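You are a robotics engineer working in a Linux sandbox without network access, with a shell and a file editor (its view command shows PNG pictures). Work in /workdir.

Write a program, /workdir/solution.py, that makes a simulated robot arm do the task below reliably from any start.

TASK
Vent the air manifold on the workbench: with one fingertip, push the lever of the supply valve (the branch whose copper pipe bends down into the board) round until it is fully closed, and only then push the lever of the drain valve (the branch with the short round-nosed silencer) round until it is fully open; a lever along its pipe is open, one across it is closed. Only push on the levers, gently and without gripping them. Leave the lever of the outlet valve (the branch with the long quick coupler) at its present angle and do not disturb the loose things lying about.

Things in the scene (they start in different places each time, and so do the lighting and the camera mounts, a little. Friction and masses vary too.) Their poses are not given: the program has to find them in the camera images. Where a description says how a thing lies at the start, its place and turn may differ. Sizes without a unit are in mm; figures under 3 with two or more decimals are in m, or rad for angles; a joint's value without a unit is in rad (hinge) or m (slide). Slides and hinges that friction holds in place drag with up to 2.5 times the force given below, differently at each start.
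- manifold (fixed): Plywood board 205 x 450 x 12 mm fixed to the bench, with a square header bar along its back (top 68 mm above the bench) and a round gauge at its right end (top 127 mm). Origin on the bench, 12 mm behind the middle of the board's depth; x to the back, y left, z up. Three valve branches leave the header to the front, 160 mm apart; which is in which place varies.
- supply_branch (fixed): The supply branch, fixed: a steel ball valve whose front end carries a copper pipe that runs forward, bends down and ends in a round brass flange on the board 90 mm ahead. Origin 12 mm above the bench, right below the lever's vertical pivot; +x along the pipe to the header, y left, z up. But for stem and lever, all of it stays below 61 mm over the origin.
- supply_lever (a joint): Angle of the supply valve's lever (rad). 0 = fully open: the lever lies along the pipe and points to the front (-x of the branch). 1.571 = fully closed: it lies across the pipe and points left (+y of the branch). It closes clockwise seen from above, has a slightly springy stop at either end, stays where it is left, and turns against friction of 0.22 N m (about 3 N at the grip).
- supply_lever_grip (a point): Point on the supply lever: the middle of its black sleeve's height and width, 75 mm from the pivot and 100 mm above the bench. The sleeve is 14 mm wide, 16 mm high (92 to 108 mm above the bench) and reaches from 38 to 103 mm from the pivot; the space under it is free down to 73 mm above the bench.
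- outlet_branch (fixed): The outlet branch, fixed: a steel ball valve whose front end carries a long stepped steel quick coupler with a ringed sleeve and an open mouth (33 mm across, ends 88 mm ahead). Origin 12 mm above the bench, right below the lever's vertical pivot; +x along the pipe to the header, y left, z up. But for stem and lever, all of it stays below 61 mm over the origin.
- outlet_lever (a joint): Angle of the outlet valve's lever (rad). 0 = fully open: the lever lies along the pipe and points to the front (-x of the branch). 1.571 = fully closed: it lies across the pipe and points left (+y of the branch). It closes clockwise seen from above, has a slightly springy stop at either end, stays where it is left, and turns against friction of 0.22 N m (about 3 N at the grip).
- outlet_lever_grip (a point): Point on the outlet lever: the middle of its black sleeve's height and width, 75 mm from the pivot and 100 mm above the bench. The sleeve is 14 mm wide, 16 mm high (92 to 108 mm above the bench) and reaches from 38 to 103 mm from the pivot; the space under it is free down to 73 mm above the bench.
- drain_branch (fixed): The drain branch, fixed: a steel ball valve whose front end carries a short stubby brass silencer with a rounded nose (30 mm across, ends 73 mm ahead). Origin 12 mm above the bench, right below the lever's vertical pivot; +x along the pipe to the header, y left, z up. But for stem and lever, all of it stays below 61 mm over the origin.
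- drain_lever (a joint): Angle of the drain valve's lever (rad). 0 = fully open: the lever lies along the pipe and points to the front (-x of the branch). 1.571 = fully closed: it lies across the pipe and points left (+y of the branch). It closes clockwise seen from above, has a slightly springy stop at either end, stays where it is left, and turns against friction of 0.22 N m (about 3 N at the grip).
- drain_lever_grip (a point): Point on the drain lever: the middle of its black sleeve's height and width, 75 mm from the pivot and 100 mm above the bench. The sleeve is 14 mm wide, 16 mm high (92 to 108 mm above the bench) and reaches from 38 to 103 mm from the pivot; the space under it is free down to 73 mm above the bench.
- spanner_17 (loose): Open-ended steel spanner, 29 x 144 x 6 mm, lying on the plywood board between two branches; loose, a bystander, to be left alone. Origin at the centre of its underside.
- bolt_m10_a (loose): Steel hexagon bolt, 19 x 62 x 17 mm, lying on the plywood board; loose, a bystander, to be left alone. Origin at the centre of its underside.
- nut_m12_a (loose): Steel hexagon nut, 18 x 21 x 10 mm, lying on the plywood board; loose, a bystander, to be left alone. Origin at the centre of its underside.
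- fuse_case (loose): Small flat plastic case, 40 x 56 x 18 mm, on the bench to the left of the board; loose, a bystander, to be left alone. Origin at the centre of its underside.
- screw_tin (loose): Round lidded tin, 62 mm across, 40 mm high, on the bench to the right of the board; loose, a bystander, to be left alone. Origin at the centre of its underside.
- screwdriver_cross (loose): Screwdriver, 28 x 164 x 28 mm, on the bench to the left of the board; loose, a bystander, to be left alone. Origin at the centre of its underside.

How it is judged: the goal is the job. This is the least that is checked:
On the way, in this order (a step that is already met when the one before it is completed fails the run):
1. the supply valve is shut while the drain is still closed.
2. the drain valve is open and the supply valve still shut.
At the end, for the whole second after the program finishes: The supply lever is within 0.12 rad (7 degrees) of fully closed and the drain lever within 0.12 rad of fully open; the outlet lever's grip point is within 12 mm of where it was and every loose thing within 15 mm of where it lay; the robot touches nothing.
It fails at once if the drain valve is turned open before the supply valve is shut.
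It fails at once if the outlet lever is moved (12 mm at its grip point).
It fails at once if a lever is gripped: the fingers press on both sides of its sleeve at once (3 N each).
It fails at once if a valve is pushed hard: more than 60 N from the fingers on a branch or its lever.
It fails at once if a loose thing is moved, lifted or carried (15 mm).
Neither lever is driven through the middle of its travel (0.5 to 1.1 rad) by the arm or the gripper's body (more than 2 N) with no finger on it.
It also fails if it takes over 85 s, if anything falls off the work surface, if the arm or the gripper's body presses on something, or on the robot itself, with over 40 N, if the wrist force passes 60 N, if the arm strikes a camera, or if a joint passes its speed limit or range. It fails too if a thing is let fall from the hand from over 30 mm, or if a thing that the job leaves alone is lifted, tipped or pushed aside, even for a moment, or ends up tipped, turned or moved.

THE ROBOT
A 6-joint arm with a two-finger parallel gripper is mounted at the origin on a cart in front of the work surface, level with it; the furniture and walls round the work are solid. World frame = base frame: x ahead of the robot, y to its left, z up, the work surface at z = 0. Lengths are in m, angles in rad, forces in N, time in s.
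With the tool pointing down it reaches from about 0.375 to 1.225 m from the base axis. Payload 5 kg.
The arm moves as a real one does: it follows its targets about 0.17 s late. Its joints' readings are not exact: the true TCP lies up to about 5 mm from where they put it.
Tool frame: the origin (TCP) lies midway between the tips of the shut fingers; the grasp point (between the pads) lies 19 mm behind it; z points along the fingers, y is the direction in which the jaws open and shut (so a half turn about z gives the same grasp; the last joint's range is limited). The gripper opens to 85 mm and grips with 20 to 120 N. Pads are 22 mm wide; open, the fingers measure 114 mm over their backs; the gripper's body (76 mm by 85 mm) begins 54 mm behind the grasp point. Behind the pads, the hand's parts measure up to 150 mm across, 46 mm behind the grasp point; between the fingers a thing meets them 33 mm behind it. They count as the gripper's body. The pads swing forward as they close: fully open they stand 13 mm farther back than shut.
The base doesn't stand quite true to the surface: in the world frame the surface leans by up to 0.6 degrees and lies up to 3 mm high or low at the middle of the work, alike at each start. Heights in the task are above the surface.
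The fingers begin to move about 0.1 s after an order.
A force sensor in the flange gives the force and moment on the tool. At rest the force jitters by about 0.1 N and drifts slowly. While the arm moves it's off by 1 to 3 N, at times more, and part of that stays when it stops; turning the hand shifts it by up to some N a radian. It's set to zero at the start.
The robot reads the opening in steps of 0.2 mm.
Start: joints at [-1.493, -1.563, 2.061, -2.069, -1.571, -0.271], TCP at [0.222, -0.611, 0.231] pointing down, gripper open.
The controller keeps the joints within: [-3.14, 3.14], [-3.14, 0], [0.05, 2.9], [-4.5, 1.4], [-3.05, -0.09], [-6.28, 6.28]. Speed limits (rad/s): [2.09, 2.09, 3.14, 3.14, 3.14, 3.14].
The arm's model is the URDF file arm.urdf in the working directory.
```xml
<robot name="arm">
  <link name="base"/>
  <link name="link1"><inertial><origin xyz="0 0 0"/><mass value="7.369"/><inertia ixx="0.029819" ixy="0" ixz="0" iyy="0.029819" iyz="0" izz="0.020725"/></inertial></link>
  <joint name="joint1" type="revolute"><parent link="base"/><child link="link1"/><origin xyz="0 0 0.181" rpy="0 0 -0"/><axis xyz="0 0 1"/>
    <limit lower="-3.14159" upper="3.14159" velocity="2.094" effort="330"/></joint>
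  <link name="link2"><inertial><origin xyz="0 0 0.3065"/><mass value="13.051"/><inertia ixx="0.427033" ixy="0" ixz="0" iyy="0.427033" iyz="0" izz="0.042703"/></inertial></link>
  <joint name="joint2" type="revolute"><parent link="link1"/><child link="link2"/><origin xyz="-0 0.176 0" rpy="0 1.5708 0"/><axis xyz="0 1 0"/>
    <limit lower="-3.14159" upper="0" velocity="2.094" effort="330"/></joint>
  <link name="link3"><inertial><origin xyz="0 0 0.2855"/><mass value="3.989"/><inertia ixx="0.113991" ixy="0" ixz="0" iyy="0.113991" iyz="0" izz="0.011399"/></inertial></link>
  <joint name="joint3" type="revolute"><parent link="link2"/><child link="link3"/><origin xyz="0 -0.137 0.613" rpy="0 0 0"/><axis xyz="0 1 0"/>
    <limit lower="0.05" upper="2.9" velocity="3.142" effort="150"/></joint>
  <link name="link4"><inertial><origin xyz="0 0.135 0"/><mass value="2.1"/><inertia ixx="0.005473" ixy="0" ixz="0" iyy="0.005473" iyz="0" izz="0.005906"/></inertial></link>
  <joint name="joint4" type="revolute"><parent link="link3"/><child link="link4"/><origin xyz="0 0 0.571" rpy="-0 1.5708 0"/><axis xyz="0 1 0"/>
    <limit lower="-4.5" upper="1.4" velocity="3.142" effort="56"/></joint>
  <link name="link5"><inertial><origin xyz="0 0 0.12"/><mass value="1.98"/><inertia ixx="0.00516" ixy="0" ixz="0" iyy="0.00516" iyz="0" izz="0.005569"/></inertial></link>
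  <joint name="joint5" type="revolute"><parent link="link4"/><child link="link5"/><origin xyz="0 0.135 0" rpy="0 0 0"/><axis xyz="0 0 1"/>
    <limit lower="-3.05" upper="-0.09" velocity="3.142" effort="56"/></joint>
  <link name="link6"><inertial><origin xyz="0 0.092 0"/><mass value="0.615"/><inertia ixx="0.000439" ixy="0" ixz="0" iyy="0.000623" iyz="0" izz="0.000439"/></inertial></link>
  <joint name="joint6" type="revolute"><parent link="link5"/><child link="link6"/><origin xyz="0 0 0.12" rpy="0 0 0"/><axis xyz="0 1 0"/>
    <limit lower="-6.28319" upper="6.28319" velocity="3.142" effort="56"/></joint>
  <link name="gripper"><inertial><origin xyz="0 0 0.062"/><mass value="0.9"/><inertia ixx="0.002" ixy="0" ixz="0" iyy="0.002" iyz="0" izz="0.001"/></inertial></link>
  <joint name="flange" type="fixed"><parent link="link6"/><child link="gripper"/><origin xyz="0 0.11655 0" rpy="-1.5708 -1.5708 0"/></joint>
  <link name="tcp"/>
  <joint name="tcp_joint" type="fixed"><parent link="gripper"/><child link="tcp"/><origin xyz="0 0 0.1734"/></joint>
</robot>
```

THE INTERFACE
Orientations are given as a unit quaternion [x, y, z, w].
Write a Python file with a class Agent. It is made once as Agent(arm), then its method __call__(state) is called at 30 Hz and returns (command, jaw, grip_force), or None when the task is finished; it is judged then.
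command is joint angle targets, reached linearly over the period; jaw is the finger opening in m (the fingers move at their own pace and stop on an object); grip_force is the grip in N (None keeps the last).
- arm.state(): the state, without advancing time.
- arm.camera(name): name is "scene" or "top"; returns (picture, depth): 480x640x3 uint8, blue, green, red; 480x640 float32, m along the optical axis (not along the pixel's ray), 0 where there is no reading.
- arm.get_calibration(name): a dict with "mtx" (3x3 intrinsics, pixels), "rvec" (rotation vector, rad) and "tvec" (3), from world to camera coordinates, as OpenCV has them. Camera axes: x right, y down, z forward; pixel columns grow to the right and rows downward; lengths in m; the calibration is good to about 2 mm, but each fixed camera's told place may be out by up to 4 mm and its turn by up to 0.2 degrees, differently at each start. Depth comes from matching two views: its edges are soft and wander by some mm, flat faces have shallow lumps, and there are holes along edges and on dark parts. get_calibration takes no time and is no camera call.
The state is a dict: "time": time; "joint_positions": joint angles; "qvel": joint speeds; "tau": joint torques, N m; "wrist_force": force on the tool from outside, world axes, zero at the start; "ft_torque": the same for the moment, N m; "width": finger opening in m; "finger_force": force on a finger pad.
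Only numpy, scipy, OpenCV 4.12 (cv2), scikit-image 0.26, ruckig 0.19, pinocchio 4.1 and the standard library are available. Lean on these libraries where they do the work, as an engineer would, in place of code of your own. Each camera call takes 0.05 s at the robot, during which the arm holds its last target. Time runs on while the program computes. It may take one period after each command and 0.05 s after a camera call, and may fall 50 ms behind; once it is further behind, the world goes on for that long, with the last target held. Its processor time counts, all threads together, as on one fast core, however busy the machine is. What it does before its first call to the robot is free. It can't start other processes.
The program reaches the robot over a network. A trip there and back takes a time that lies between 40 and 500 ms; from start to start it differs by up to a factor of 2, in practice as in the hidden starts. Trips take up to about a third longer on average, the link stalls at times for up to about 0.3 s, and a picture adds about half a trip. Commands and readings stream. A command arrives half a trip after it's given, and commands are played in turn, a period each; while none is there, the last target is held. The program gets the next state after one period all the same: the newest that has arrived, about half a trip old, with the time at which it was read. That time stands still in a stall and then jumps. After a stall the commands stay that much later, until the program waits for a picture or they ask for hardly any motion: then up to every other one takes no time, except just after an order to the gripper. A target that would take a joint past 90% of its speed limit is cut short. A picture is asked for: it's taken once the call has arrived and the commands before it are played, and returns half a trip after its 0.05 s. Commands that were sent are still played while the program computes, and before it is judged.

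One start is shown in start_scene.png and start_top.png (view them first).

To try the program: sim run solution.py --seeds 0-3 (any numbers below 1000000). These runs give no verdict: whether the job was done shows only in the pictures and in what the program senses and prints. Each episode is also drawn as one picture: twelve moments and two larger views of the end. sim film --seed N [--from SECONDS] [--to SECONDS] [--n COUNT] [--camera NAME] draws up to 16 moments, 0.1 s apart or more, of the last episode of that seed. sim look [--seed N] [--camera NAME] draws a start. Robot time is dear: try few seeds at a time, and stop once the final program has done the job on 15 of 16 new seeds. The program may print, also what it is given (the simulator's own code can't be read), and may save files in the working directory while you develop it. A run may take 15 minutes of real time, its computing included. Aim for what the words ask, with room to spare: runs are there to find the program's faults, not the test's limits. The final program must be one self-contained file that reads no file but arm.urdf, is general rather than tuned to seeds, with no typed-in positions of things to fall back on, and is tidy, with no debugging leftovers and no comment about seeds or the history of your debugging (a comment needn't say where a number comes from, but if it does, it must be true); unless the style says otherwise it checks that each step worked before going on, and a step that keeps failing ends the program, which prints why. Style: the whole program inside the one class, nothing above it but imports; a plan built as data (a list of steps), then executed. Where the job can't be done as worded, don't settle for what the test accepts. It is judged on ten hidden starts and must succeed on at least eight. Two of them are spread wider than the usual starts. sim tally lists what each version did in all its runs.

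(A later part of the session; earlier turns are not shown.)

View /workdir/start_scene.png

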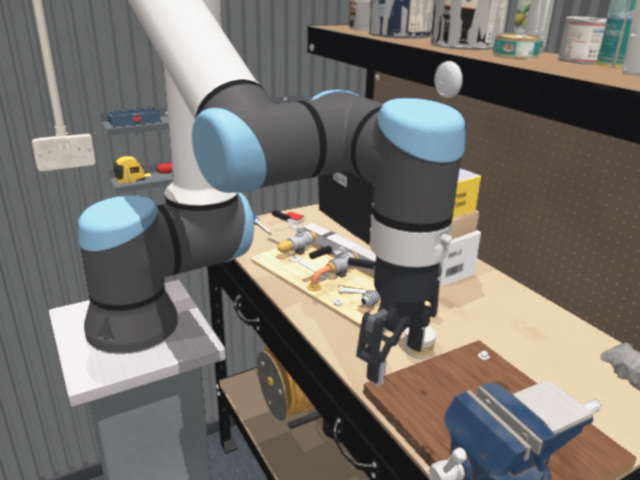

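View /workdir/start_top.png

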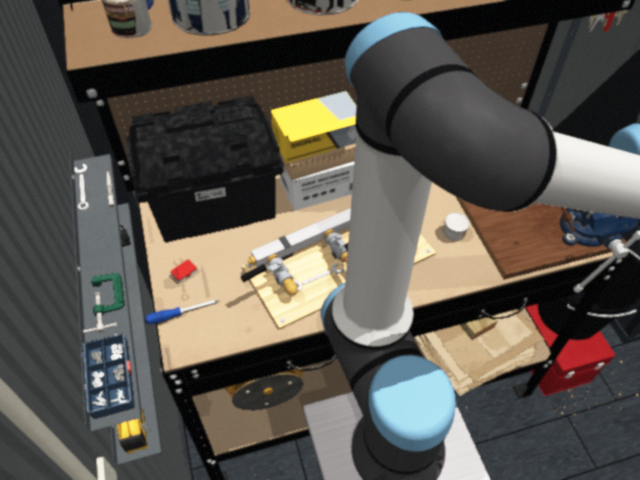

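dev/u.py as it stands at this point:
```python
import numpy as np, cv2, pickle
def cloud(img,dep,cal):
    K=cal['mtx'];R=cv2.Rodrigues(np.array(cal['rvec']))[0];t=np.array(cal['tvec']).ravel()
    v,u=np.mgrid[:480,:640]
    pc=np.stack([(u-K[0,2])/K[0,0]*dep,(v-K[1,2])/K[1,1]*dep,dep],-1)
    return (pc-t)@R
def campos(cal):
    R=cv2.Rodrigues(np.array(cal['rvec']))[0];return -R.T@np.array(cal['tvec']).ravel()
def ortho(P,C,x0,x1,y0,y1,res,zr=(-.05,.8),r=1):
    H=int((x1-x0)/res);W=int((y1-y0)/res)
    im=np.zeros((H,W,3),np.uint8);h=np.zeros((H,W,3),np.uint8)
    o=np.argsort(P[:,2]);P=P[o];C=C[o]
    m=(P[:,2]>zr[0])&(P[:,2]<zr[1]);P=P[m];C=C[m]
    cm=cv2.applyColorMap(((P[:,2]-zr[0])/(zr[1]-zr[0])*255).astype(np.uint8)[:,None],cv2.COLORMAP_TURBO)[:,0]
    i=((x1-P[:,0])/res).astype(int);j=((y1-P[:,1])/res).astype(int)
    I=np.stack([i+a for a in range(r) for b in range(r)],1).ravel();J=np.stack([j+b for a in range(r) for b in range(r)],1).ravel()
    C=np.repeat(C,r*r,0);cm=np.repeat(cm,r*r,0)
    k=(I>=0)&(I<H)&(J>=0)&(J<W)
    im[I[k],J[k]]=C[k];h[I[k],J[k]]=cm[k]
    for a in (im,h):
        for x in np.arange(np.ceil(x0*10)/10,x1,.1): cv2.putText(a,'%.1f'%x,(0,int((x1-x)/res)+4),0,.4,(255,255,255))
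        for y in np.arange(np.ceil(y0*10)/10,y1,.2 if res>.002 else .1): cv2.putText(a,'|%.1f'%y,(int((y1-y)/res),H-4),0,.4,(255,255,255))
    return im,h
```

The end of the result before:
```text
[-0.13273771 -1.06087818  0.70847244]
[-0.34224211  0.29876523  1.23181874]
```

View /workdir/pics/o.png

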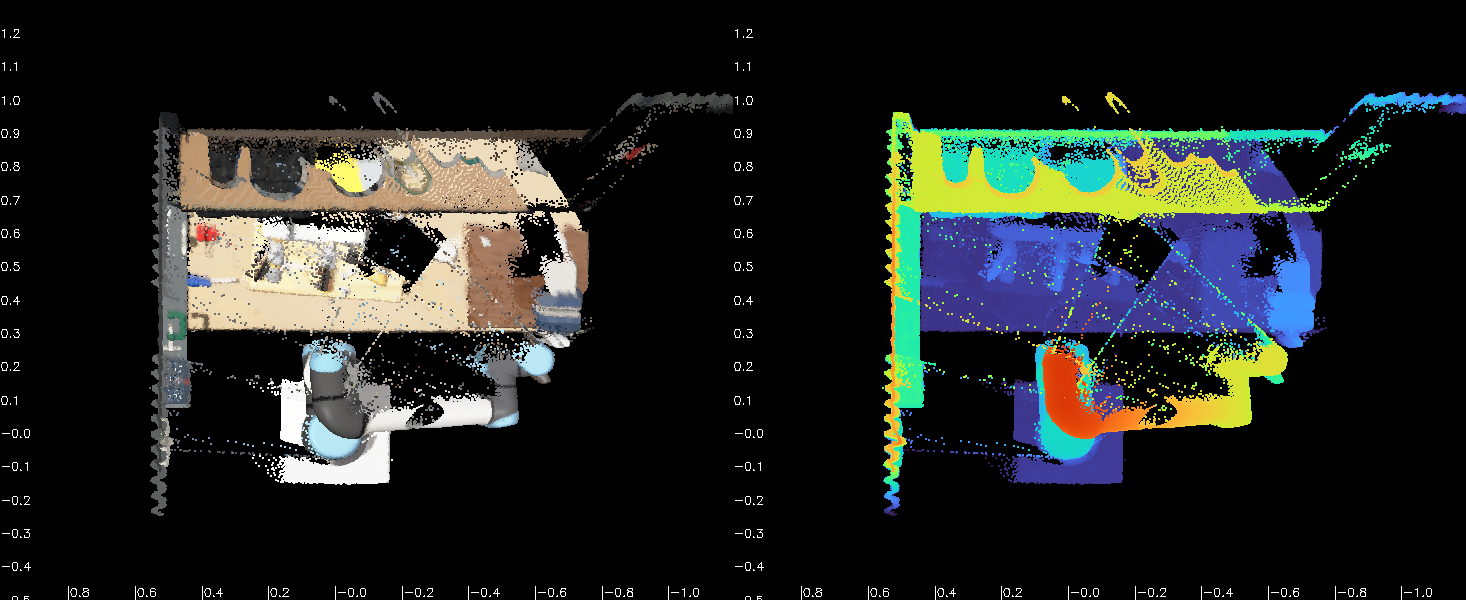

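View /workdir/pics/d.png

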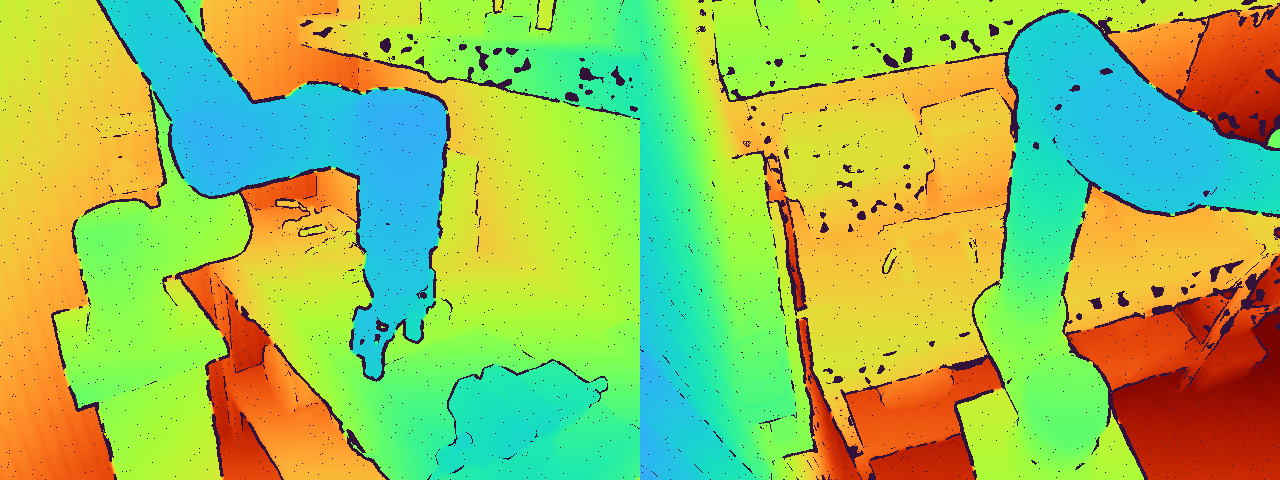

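```bash
cd /workdir; cat > dev/occ.py <<'E'
import numpy as np, pinocchio as pin
m=pin.buildModelFromUrdf('/workdir/arm.urdf');d=m.createData()
def caps(q):
    pin.framesForwardKinematics(m,d,np.array(q,float));J=d.oMi
    f=lambda i,p:J[i].act(np.array(p,float))
    tcp=d.oMf[m.getFrameId('tcp')].translation.copy()
    return [(f(1,[0,0,-.18]),f(1,[0,0,.05]),.09),(f(1,[0,0,0]),f(2,[0,.04,0]),.085),(f(2,[0,0,0]),f(2,[0,0,.613]),.06),(f(2,[0,.02,.613]),f(3,[0,0,0]),.07),(f(3,[0,0,0]),f(3,[0,0,.571]),.05),(f(4,[0,-.02,0]),f(5,[0,0,0]),.055),(f(5,[0,0,-.02]),f(6,[0,0,0]),.055),(f(6,[0,-.03,0]),tcp,.06)],tcp
def clear(q,cam):
    C,t=caps(q);best=9
    for x in(.38,.62):
      for y in np.linspace(-.33,.33,12):
        p=np.array([x,y,.05]);u=p-cam;u/=np.linalg.norm(u)
        for a,b,r in C:
            S=a+np.linspace(0,1,15)[:,None]*(b-a)-cam
            best=min(best,(np.linalg.norm(S-np.outer(S@u,u),axis=1)-r).min())
    return best
if __name__=='__main__':
  for q1 in(-1.8,-2.0,-2.2,-2.4,-2.6):
    for q2,q3 in((-1.563,2.061),(-1.3,1.7),(-1.8,2.25)):
        q=[q1,q2,q3,-1.571-q2-q3,-1.571,0]
        print(q1,q2,caps(q)[1].round(2),round(clear(q,np.array([-.13,-1.06,.71])),3),round(clear(q,np.array([-.34,.3,1.23])),3))
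E
python dev/occ.py; sim look --seed 3 --camera top;sim look --seed 4 --camera top; ls pics
```

```text
-1.8 -1.563 [ 0.03 -0.65  0.23] -0.059 -0.044
-1.8 -1.3 [-0.01 -0.83  0.26] -0.056 -0.048
-1.8 -1.8 [ 0.06 -0.52  0.24] -0.046 -0.053
-2.0 -1.563 [-0.1  -0.64  0.23] -0.019 -0.043
-2.0 -1.3 [-0.18 -0.81  0.26] -0.019 -0.041
-2.0 -1.8 [-0.05 -0.52  0.24] -0.019 -0.054
-2.2 -1.563 [-0.23 -0.61  0.23] -0.002 -0.046
-2.2 -1.3 [-0.34 -0.76  0.26] -0.002 -0.003
-2.2 -1.8 [-0.15 -0.5   0.24] -0.002 -0.058
-2.4 -1.563 [-0.34 -0.55  0.23] 0.02 -0.036
-2.4 -1.3 [-0.48 -0.68  0.26] 0.02 0.031
-2.4 -1.8 [-0.25 -0.46  0.24] 0.018 -0.047
-2.6 -1.563 [-0.45 -0.47  0.23] 0.048 -0.001
-2.6 -1.3 [-0.6  -0.57  0.26] 0.048 0.066
-2.6 -1.8 [-0.33 -0.4   0.24] 0.03 -0.057
picture: /workdir/pics/look_5.png
picture: /workdir/pics/look_6.png
d.png
look_1.png
look_2.png
look_3.png
look_4.png
look_5.png
look_6.png
o.png
```

```bash
cd /workdir; cat > dev/cap1.py <<'E'
import numpy as np, pickle, time, os
class Agent:
    def __init__(s, arm): s.arm=arm; s.g=None
    def __call__(s, st):
        s.st=st
        if s.g is None: s.g=s.run()
        return next(s.g,None)
    def run(s):
        q0=s.st['joint_positions'].copy()
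        q1=np.array([-2.35,-1.33,1.85,-1.571+1.33-1.85,-1.571,q0[5]])
        for t in np.linspace(0,1,60):
            yield q0+(q1-q0)*(3*t*t-2*t**3),0.0,40
        for i in range(15): yield q1,0.0,40
        d={'st':s.st}
        for n in ('scene','top'):
            d[n]=s.arm.camera(n)+(s.arm.get_calibration(n),)
        for n in ('scene','top'):
            d[n+'2']=s.arm.camera(n)+(s.arm.get_calibration(n),)
        print(s.st['joint_positions']-q1,s.st['width'],s.arm.state()['time'])
        k=len([f for f in os.listdir('/workdir/data') if f.startswith('v')])
        pickle.dump(d,open('/workdir/data/v%d.pkl'%k,'wb'));print(k)
E
sim run dev/cap1.py --seeds 0 --film; ls data pics
```

```text
seed 0: ran (4.95 s)
  peaks (forces smoothed over 0.04 s; joint_speed as a share of its limit): {'wrist_N': 1.4, 'joint_speed': 0.31}
  printed:
    [ 6.79871786e-04 -1.47070385e-04  2.00071284e-04  1.65173825e-05
     -2.02837813e-05  5.20727815e-06] 0.0 3.575
    0
seed 0 drawn, picture: /workdir/pics/film_2_0.png
1 run
data:
start.pkl
v0.pkl

pics:
d.png
film_2_0.png
look_1.png
look_2.png
look_3.png
look_4.png
look_5.png
look_6.png
o.png
```

View /workdir/pics/film_2_0.png

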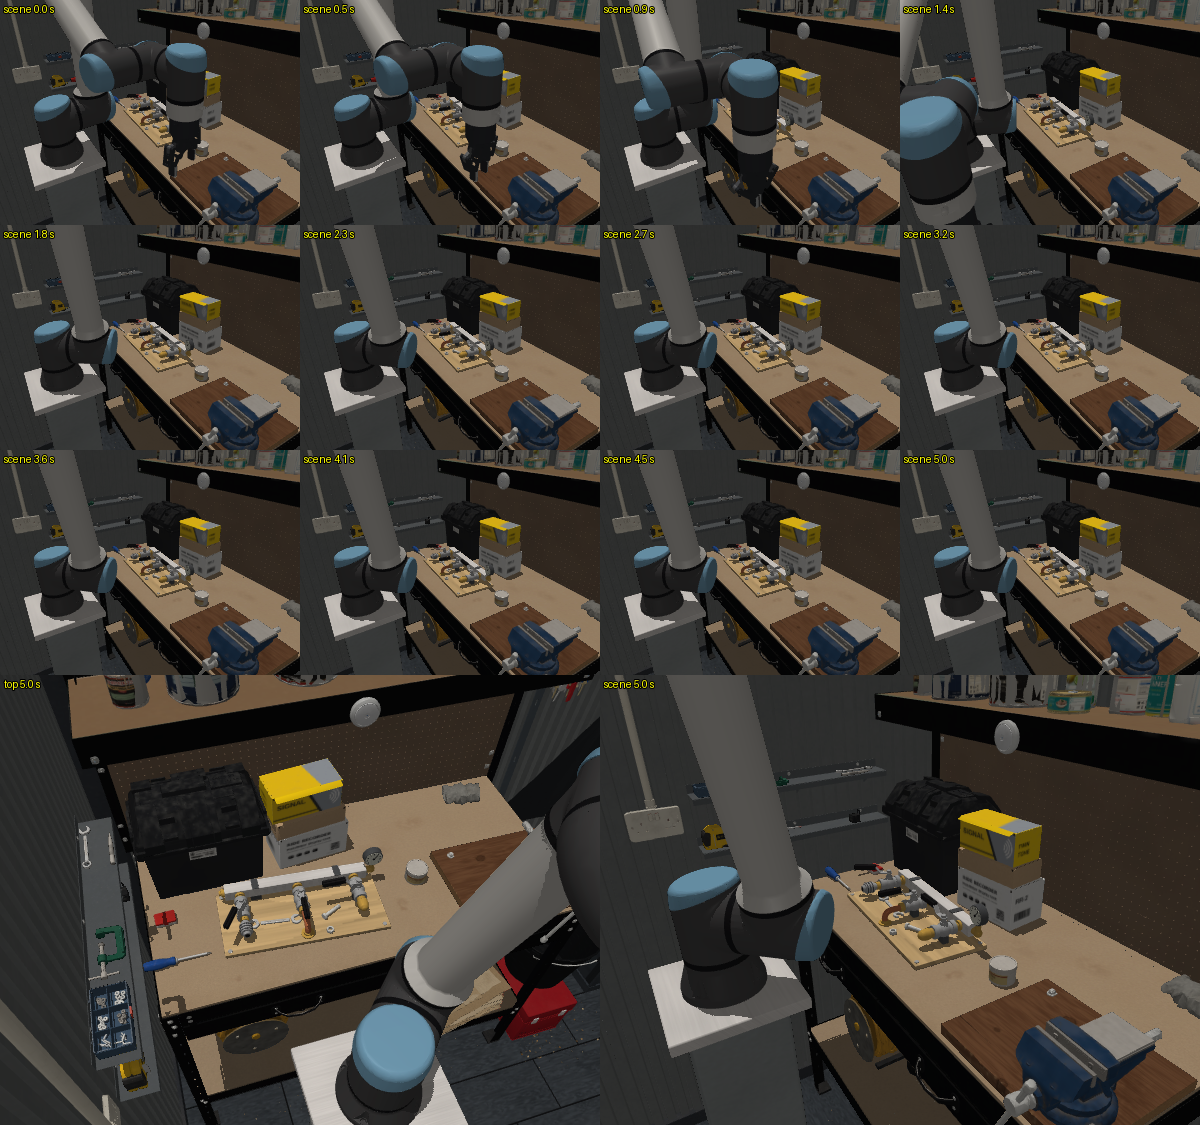

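```bash
cd /workdir; for s in 1 2 3 4 5 6 7; do sim run dev/cap1.py --seeds $s | tr '\n' ' '; echo; done; cat > dev/v1.py <<'E'
from u import *
import sys
def proj(P,cal): return cv2.projectPoints(np.array(P,float).reshape(-1,3),np.array(cal['rvec']),np.array(cal['tvec']),cal['mtx'],None)[0][:,0]
for g in (0,1):
  rows=[]
  for k in range(4*g,4*g+4):
    d=pickle.load(open(f'../data/v{k}.pkl','rb'));r=[]
    for n in('top','scene'):
        u,v=proj([.52,0,.05],d[n][2])[0].astype(int)
        r.append(cv2.resize(d[n][0][v-60:v+60,u-125:u+115],None,fx=3.5,fy=3.5,interpolation=cv2.INTER_CUBIC))
    rows.append(np.hstack(r))
  cv2.imwrite(f'../pics/c{g}.png',np.vstack(rows))
E
cd dev; python v1.py
```

View /workdir/pics/c0.png

View /workdir/pics/c1.png

```text
seed 1: ran (5.31 s)   peaks (forces smoothed over 0.04 s; joint_speed as a share of its limit): {'wrist_N': 1.39, 'joint_speed': 0.31}   printed:     [ 1.49809379e-03 -4.00761746e-04  4.13877398e-04  6.22939031e-05       3.73796063e-06  2.44837547e-05] 0.0 3.8917     1 seed 1 drawn, picture: /workdir/pics/film_3_1.png 1 run 
seed 2: ran (4.87 s)   peaks (forces smoothed over 0.04 s; joint_speed as a share of its limit): {'wrist_N': 1.4, 'joint_speed': 0.31}   printed:     [ 4.94529954e-04 -9.57542444e-05  1.11869528e-04  3.24731057e-05      -6.84161053e-05  2.19785727e-05] 0.0 3.5     2 seed 2 drawn, picture: /workdir/pics/film_4_2.png 1 run 
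seed 3: ran (4.84 s)   peaks (forces smoothed over 0.04 s; joint_speed as a share of its limit): {'wrist_N': 1.4, 'joint_speed': 0.31}   printed:     [ 4.85058146e-04 -6.80223590e-05  1.46218941e-04 -1.61513815e-05       3.10624641e-05 -1.82235755e-05] 0.0 3.475     3 seed 3 drawn, picture: /workdir/pics/film_5_3.png 1 run 
seed 4: ran (4.94 s)   peaks (forces smoothed over 0.04 s; joint_speed as a share of its limit): {'wrist_N': 1.4, 'joint_speed': 0.31}   printed:     [ 5.28779110e-04 -1.21198116e-04  9.30348725e-05  4.14552139e-05       1.28857468e-05  3.34436545e-05] 0.0 3.575     4 seed 4 drawn, picture: /workdir/pics/film_6_4.png 1 run 
seed 5: ran (4.99 s)   peaks (forces smoothed over 0.04 s; joint_speed as a share of its limit): {'wrist_N': 1.4, 'joint_speed': 0.31}   printed:     [ 6.44712671e-03 -1.66478794e-03  1.59975447e-03  1.90660917e-04      -4.20852213e-05  5.70699786e-05] 0.0 3.6083     5 seed 5 drawn, picture: /workdir/pics/film_7_5.png 1 run 
seed 6: ran (5.39 s)   peaks (forces smoothed over 0.04 s; joint_speed as a share of its limit): {'wrist_N': 3.58, 'joint_speed': 0.3}   printed:     [ 1.22514356e-02 -3.27567422e-03  2.99300003e-03  2.88329367e-04      -7.89091795e-05 -4.19278240e-05] 0.0 3.975     6 seed 6 drawn, picture: /workdir/pics/film_8_6.png 1 run 
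seed 7: ran (5.27 s)   peaks (forces smoothed over 0.04 s; joint_speed as a share of its limit): {'wrist_N': 3.7, 'joint_speed': 0.31}   printed:     [ 2.90936626e-03 -7.51906983e-04  7.66981556e-04  1.19516866e-04      -5.56626629e-05  1.01277557e-05] 0.0 3.8667     7 seed 7 drawn, picture: /workdir/pics/film_9_7.png 1 run
```

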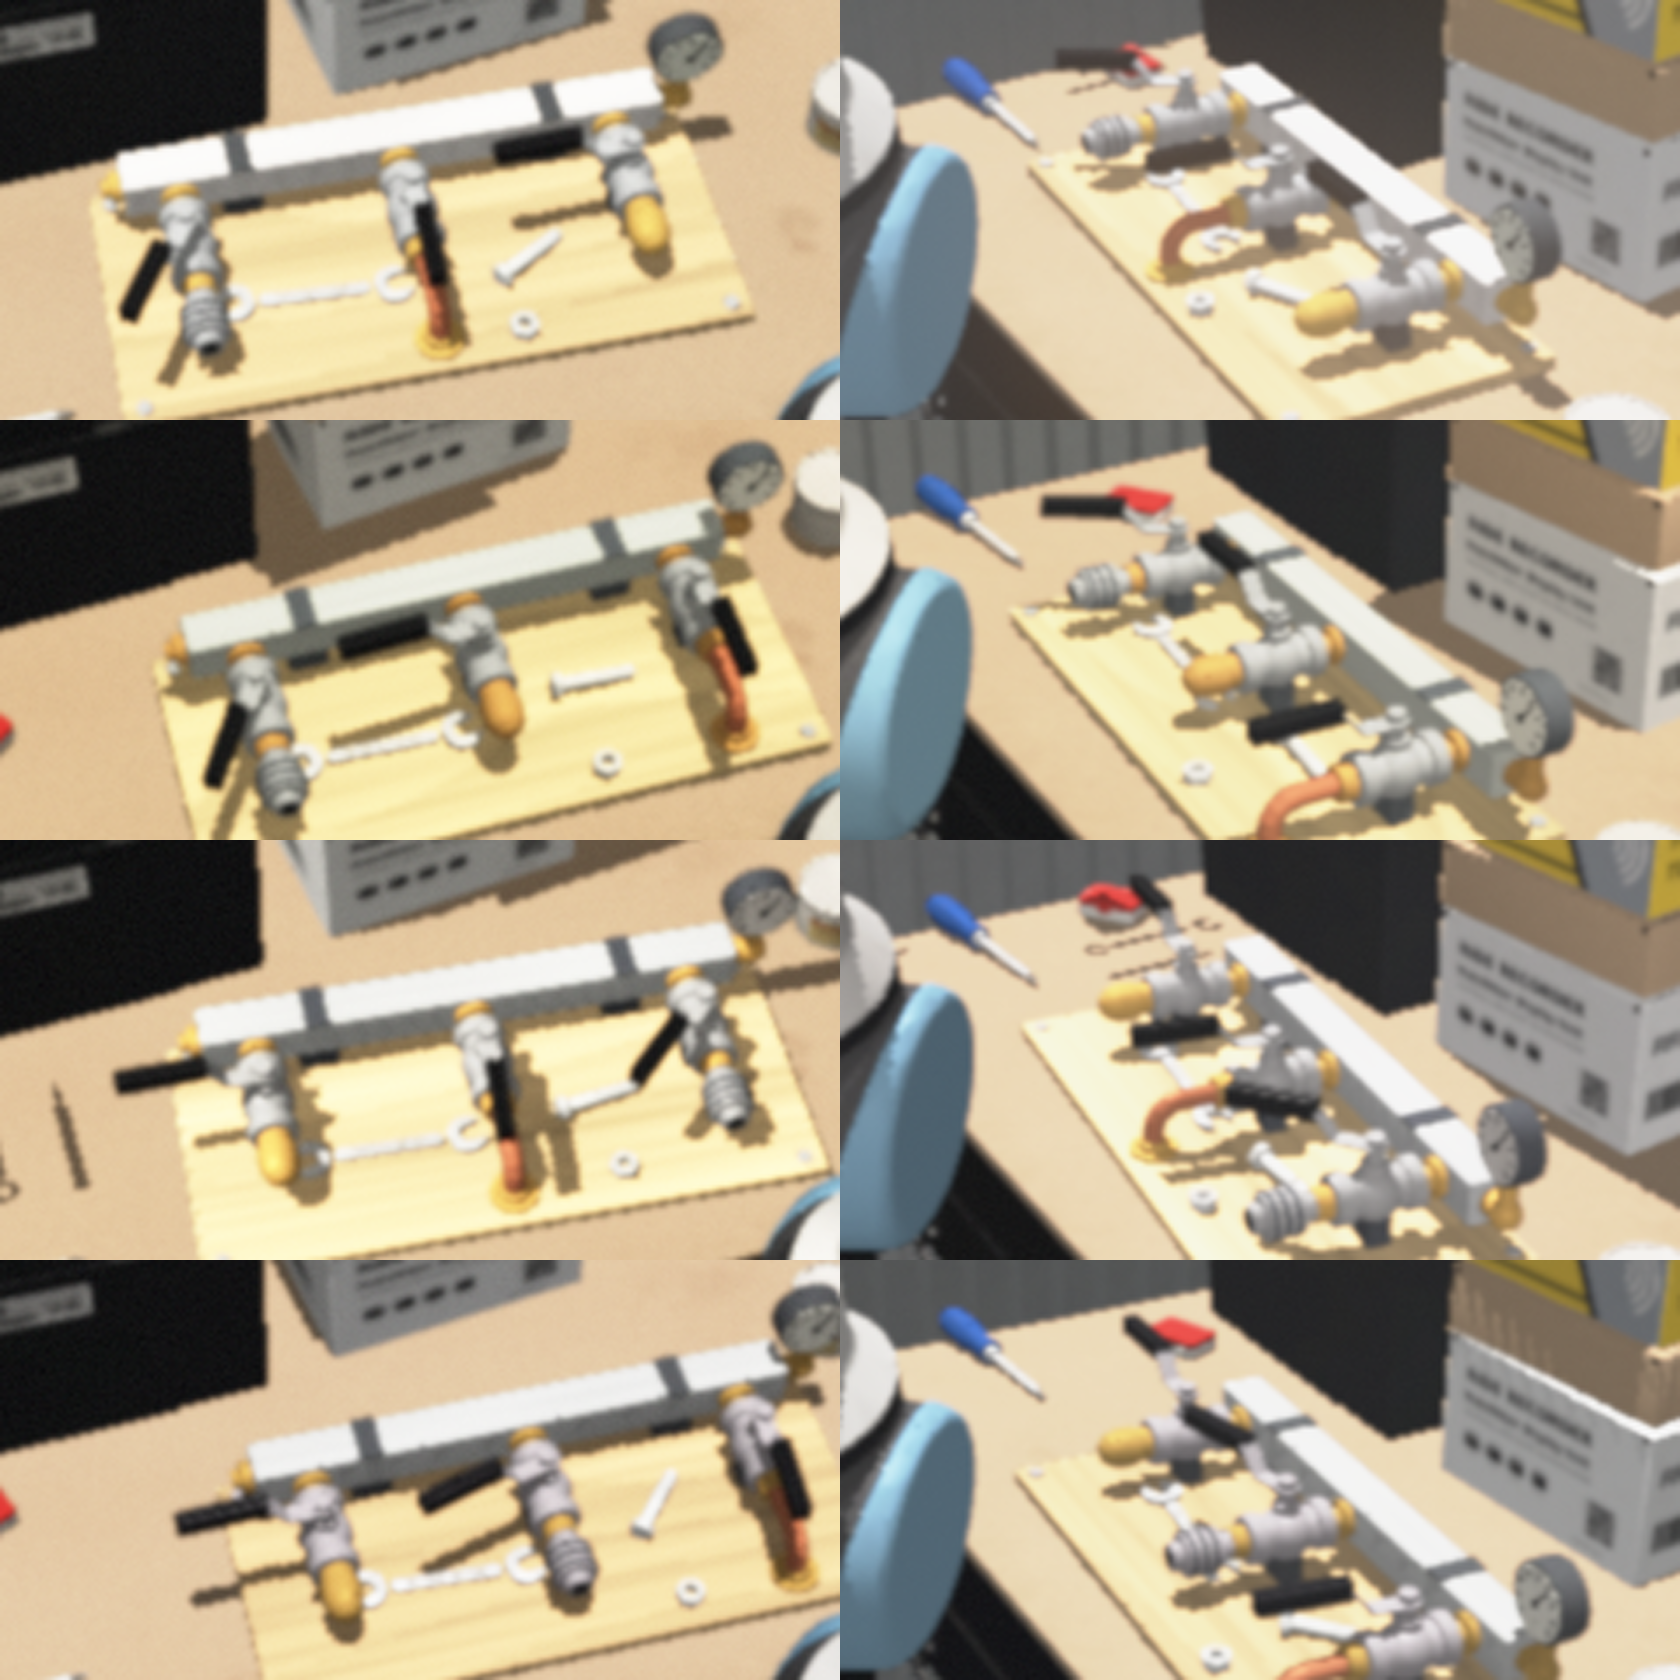

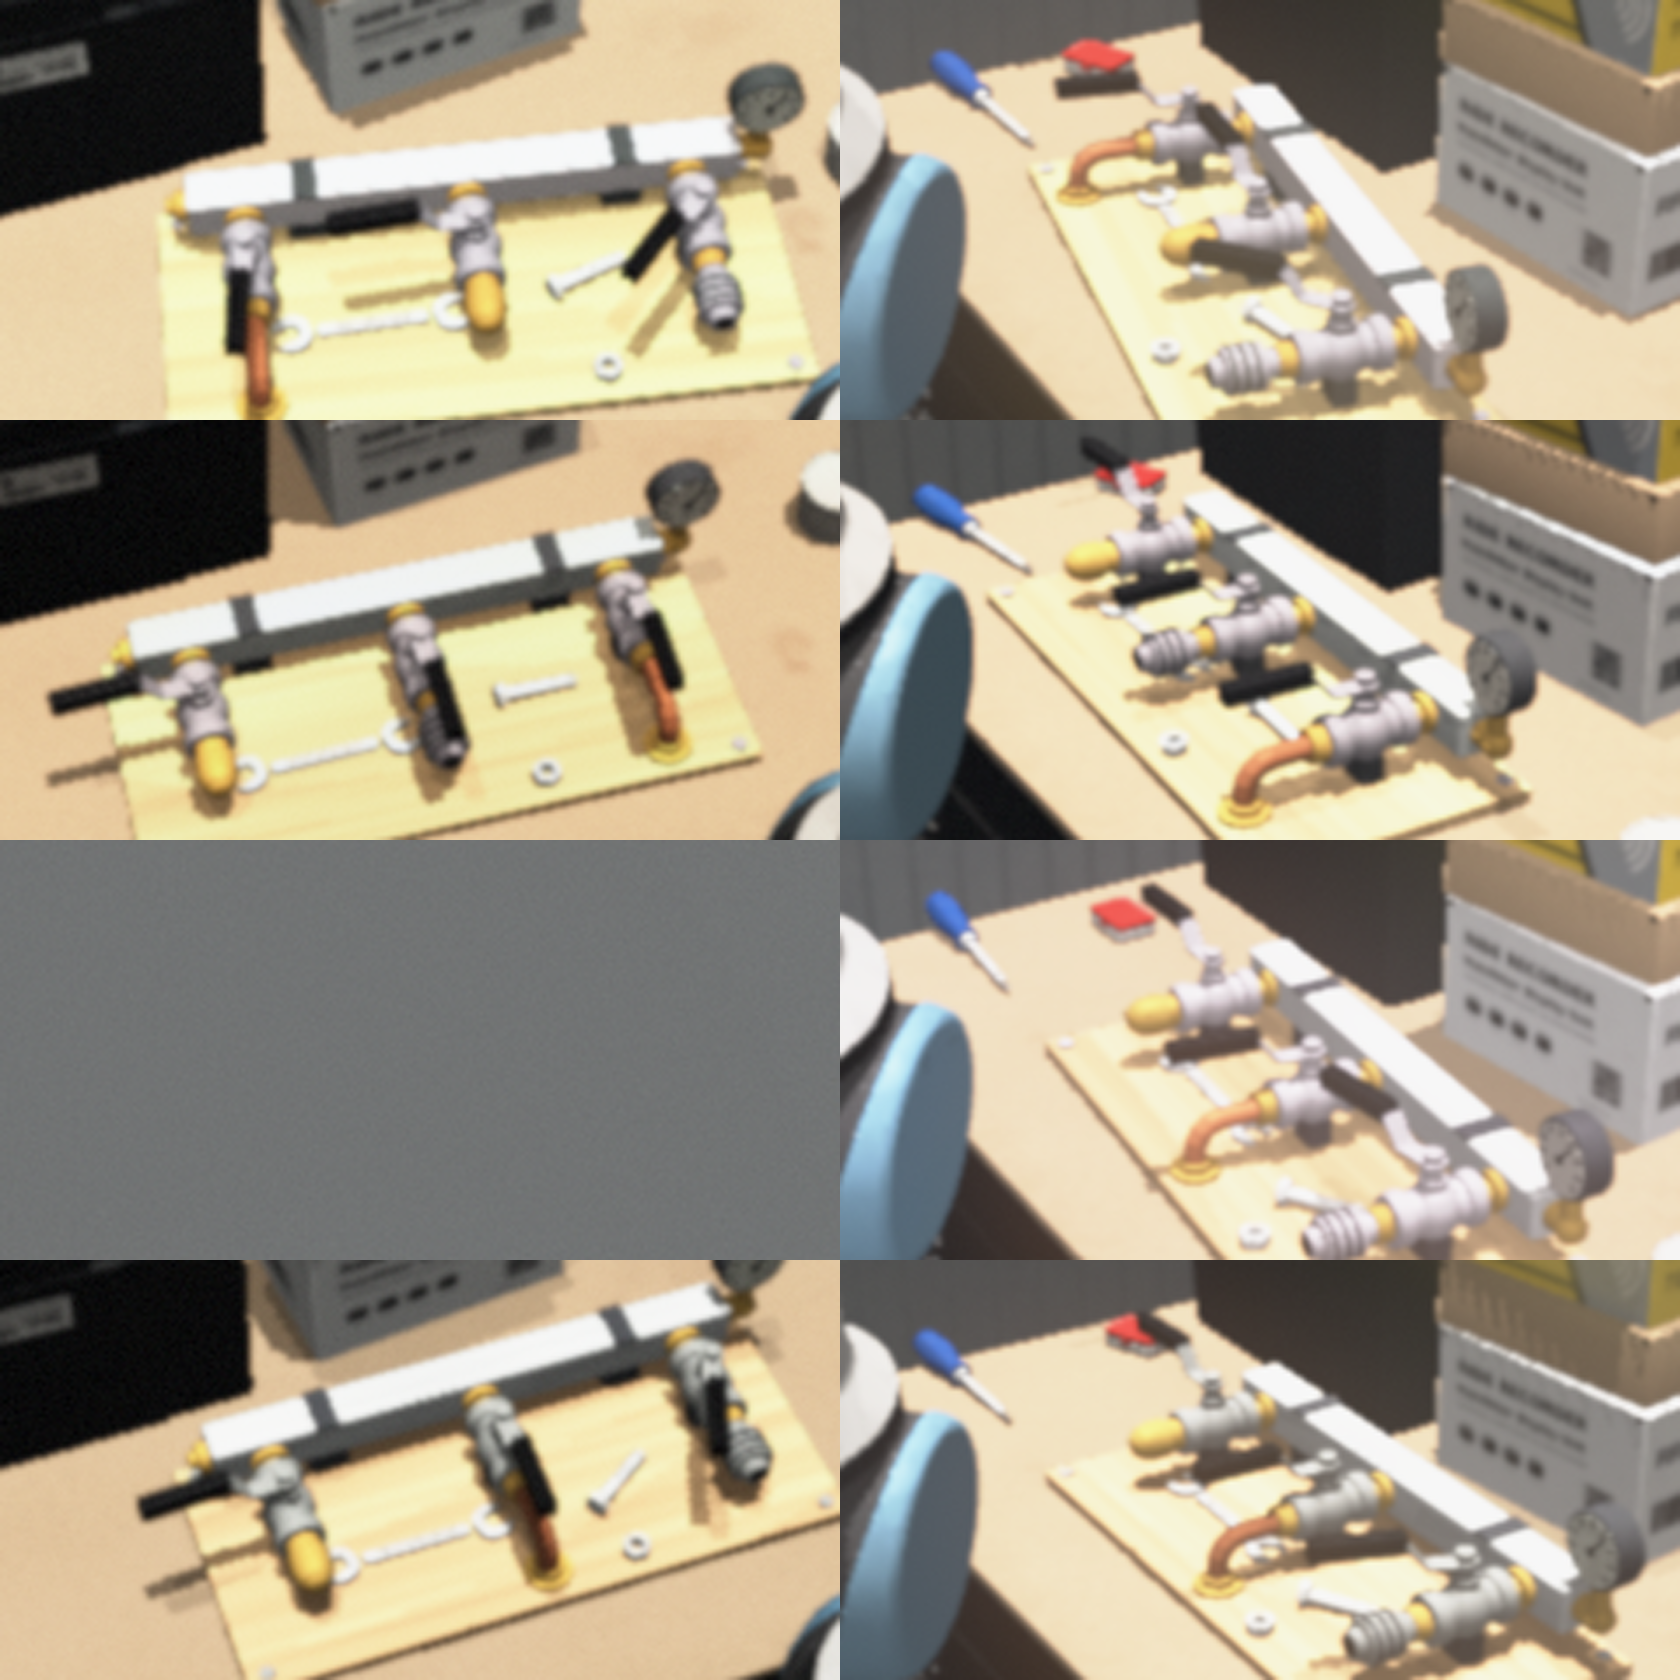

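```bash
cd /workdir/dev; cat > v2.py <<'E'
from u import *
for k in range(8):
    d=pickle.load(open(f'../data/v{k}.pkl','rb'))
    print(k,campos(d['top'][2]).round(3),campos(d['scene'][2]).round(3),[(round(float(d[n][0].std()),1),round(float((d[n][1]>0).mean()),2),round(float(np.median(d[n][1])),2)) for n in('top','top2','scene')])
d=pickle.load(open(f'../data/v6.pkl','rb'))
cv2.imwrite('../pics/d.png',np.hstack([d['top'][0],d['top2'][0],cv2.applyColorMap((d['top'][1]*110).clip(0,255).astype(np.uint8),cv2.COLORMAP_TURBO)]))
E
python v2.py
```

View /workdir/pics/d.png

View /workdir/pics/film_8_6.png

```text
0 [-0.342  0.299  1.232] [-0.133 -1.061  0.708] [(68.7, 0.94, 1.4), (68.7, 0.94, 1.39), (53.1, 0.97, 1.25)]
1 [-0.34   0.287  1.229] [-0.117 -1.043  0.713] [(65.1, 0.94, 1.4), (65.1, 0.94, 1.4), (54.7, 0.96, 1.22)]
2 [-0.355  0.281  1.256] [-0.137 -1.063  0.719] [(73.0, 0.81, 1.24), (73.0, 0.81, 1.24), (55.8, 0.96, 1.25)]
3 [-0.34   0.28   1.251] [-0.128 -1.051  0.723] [(71.6, 0.9, 1.28), (71.6, 0.9, 1.27), (55.8, 0.96, 1.25)]
4 [-0.338  0.286  1.226] [-0.121 -1.04   0.733] [(73.1, 0.94, 1.39), (73.1, 0.94, 1.39), (58.2, 0.97, 1.23)]
5 [-0.364  0.286  1.256] [-0.127 -1.034  0.71 ] [(74.0, 0.68, 1.03), (74.0, 0.68, 1.04), (60.7, 0.96, 1.22)]
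6 [-0.356  0.267  1.256] [-0.115 -1.035  0.734] [(44.0, 0.59, 0.05), (44.0, 0.58, 0.05), (57.1, 0.97, 1.22)]
7 [-0.338  0.297  1.225] [-0.146 -1.056  0.707] [(69.8, 0.93, 1.4), (69.8, 0.93, 1.4), (56.5, 0.97, 1.24)]
```

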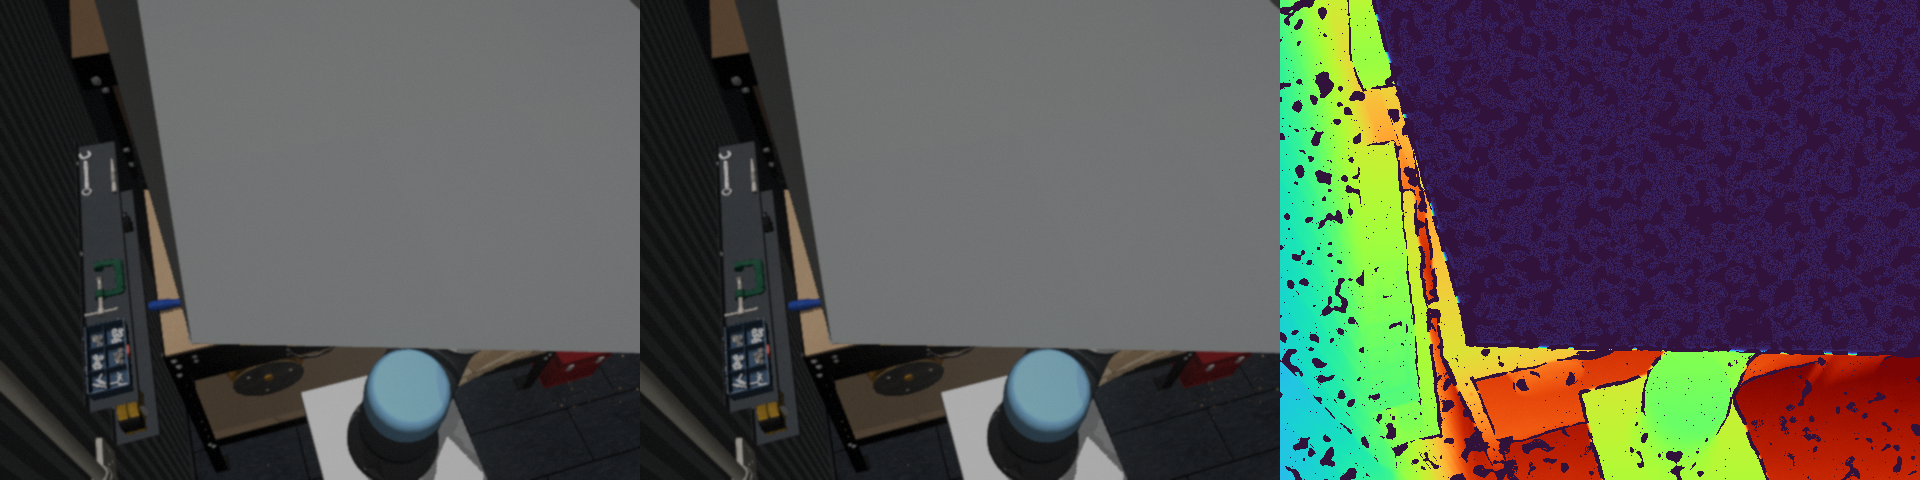

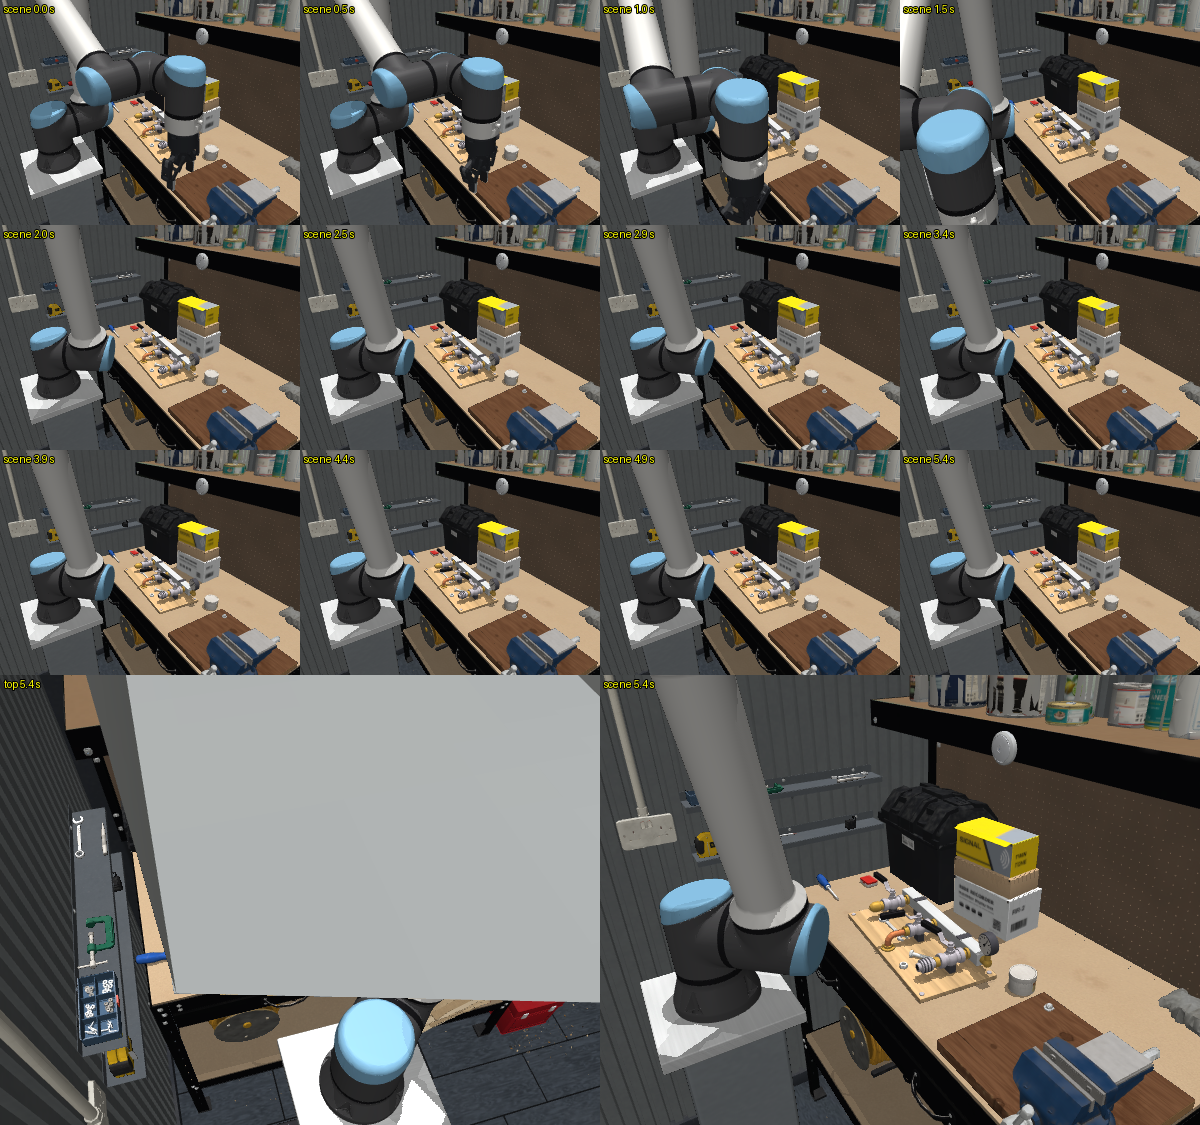

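```bash
cd /workdir/dev; cat > v3.py <<'E'
from u import *
D=[pickle.load(open(f'../data/v{k}.pkl','rb')) for k in range(8)]
cv2.imwrite('../pics/d.png',np.hstack([D[k]['top'][0] for k in(2,3,5)]))
rows=[]
for k in (0,2,4):
    r=[]
    for n in('top','scene'):
        p=cloud(*D[k][n]);m=D[k][n][1]>0
        a,b=ortho(p[m],D[k][n][0][m],.33,.75,-.33,.37,.0015,(-.01,.13),2)
        r+=[a,b]
    rows.append(np.hstack(r))
cv2.imwrite('../pics/o.png',np.vstack(rows))
for n in('top','scene'):
    a,b=D[0][n][1],D[0][n+'2'][1];m=(a>0)&(b>0);print(np.percentile(abs(a-b)[m],[50,90]))
E
python v3.py
```

View /workdir/pics/d.png

View /workdir/pics/o.png

```text
[0.00313556 0.00971954]
[0.00271475 0.00803076]
```

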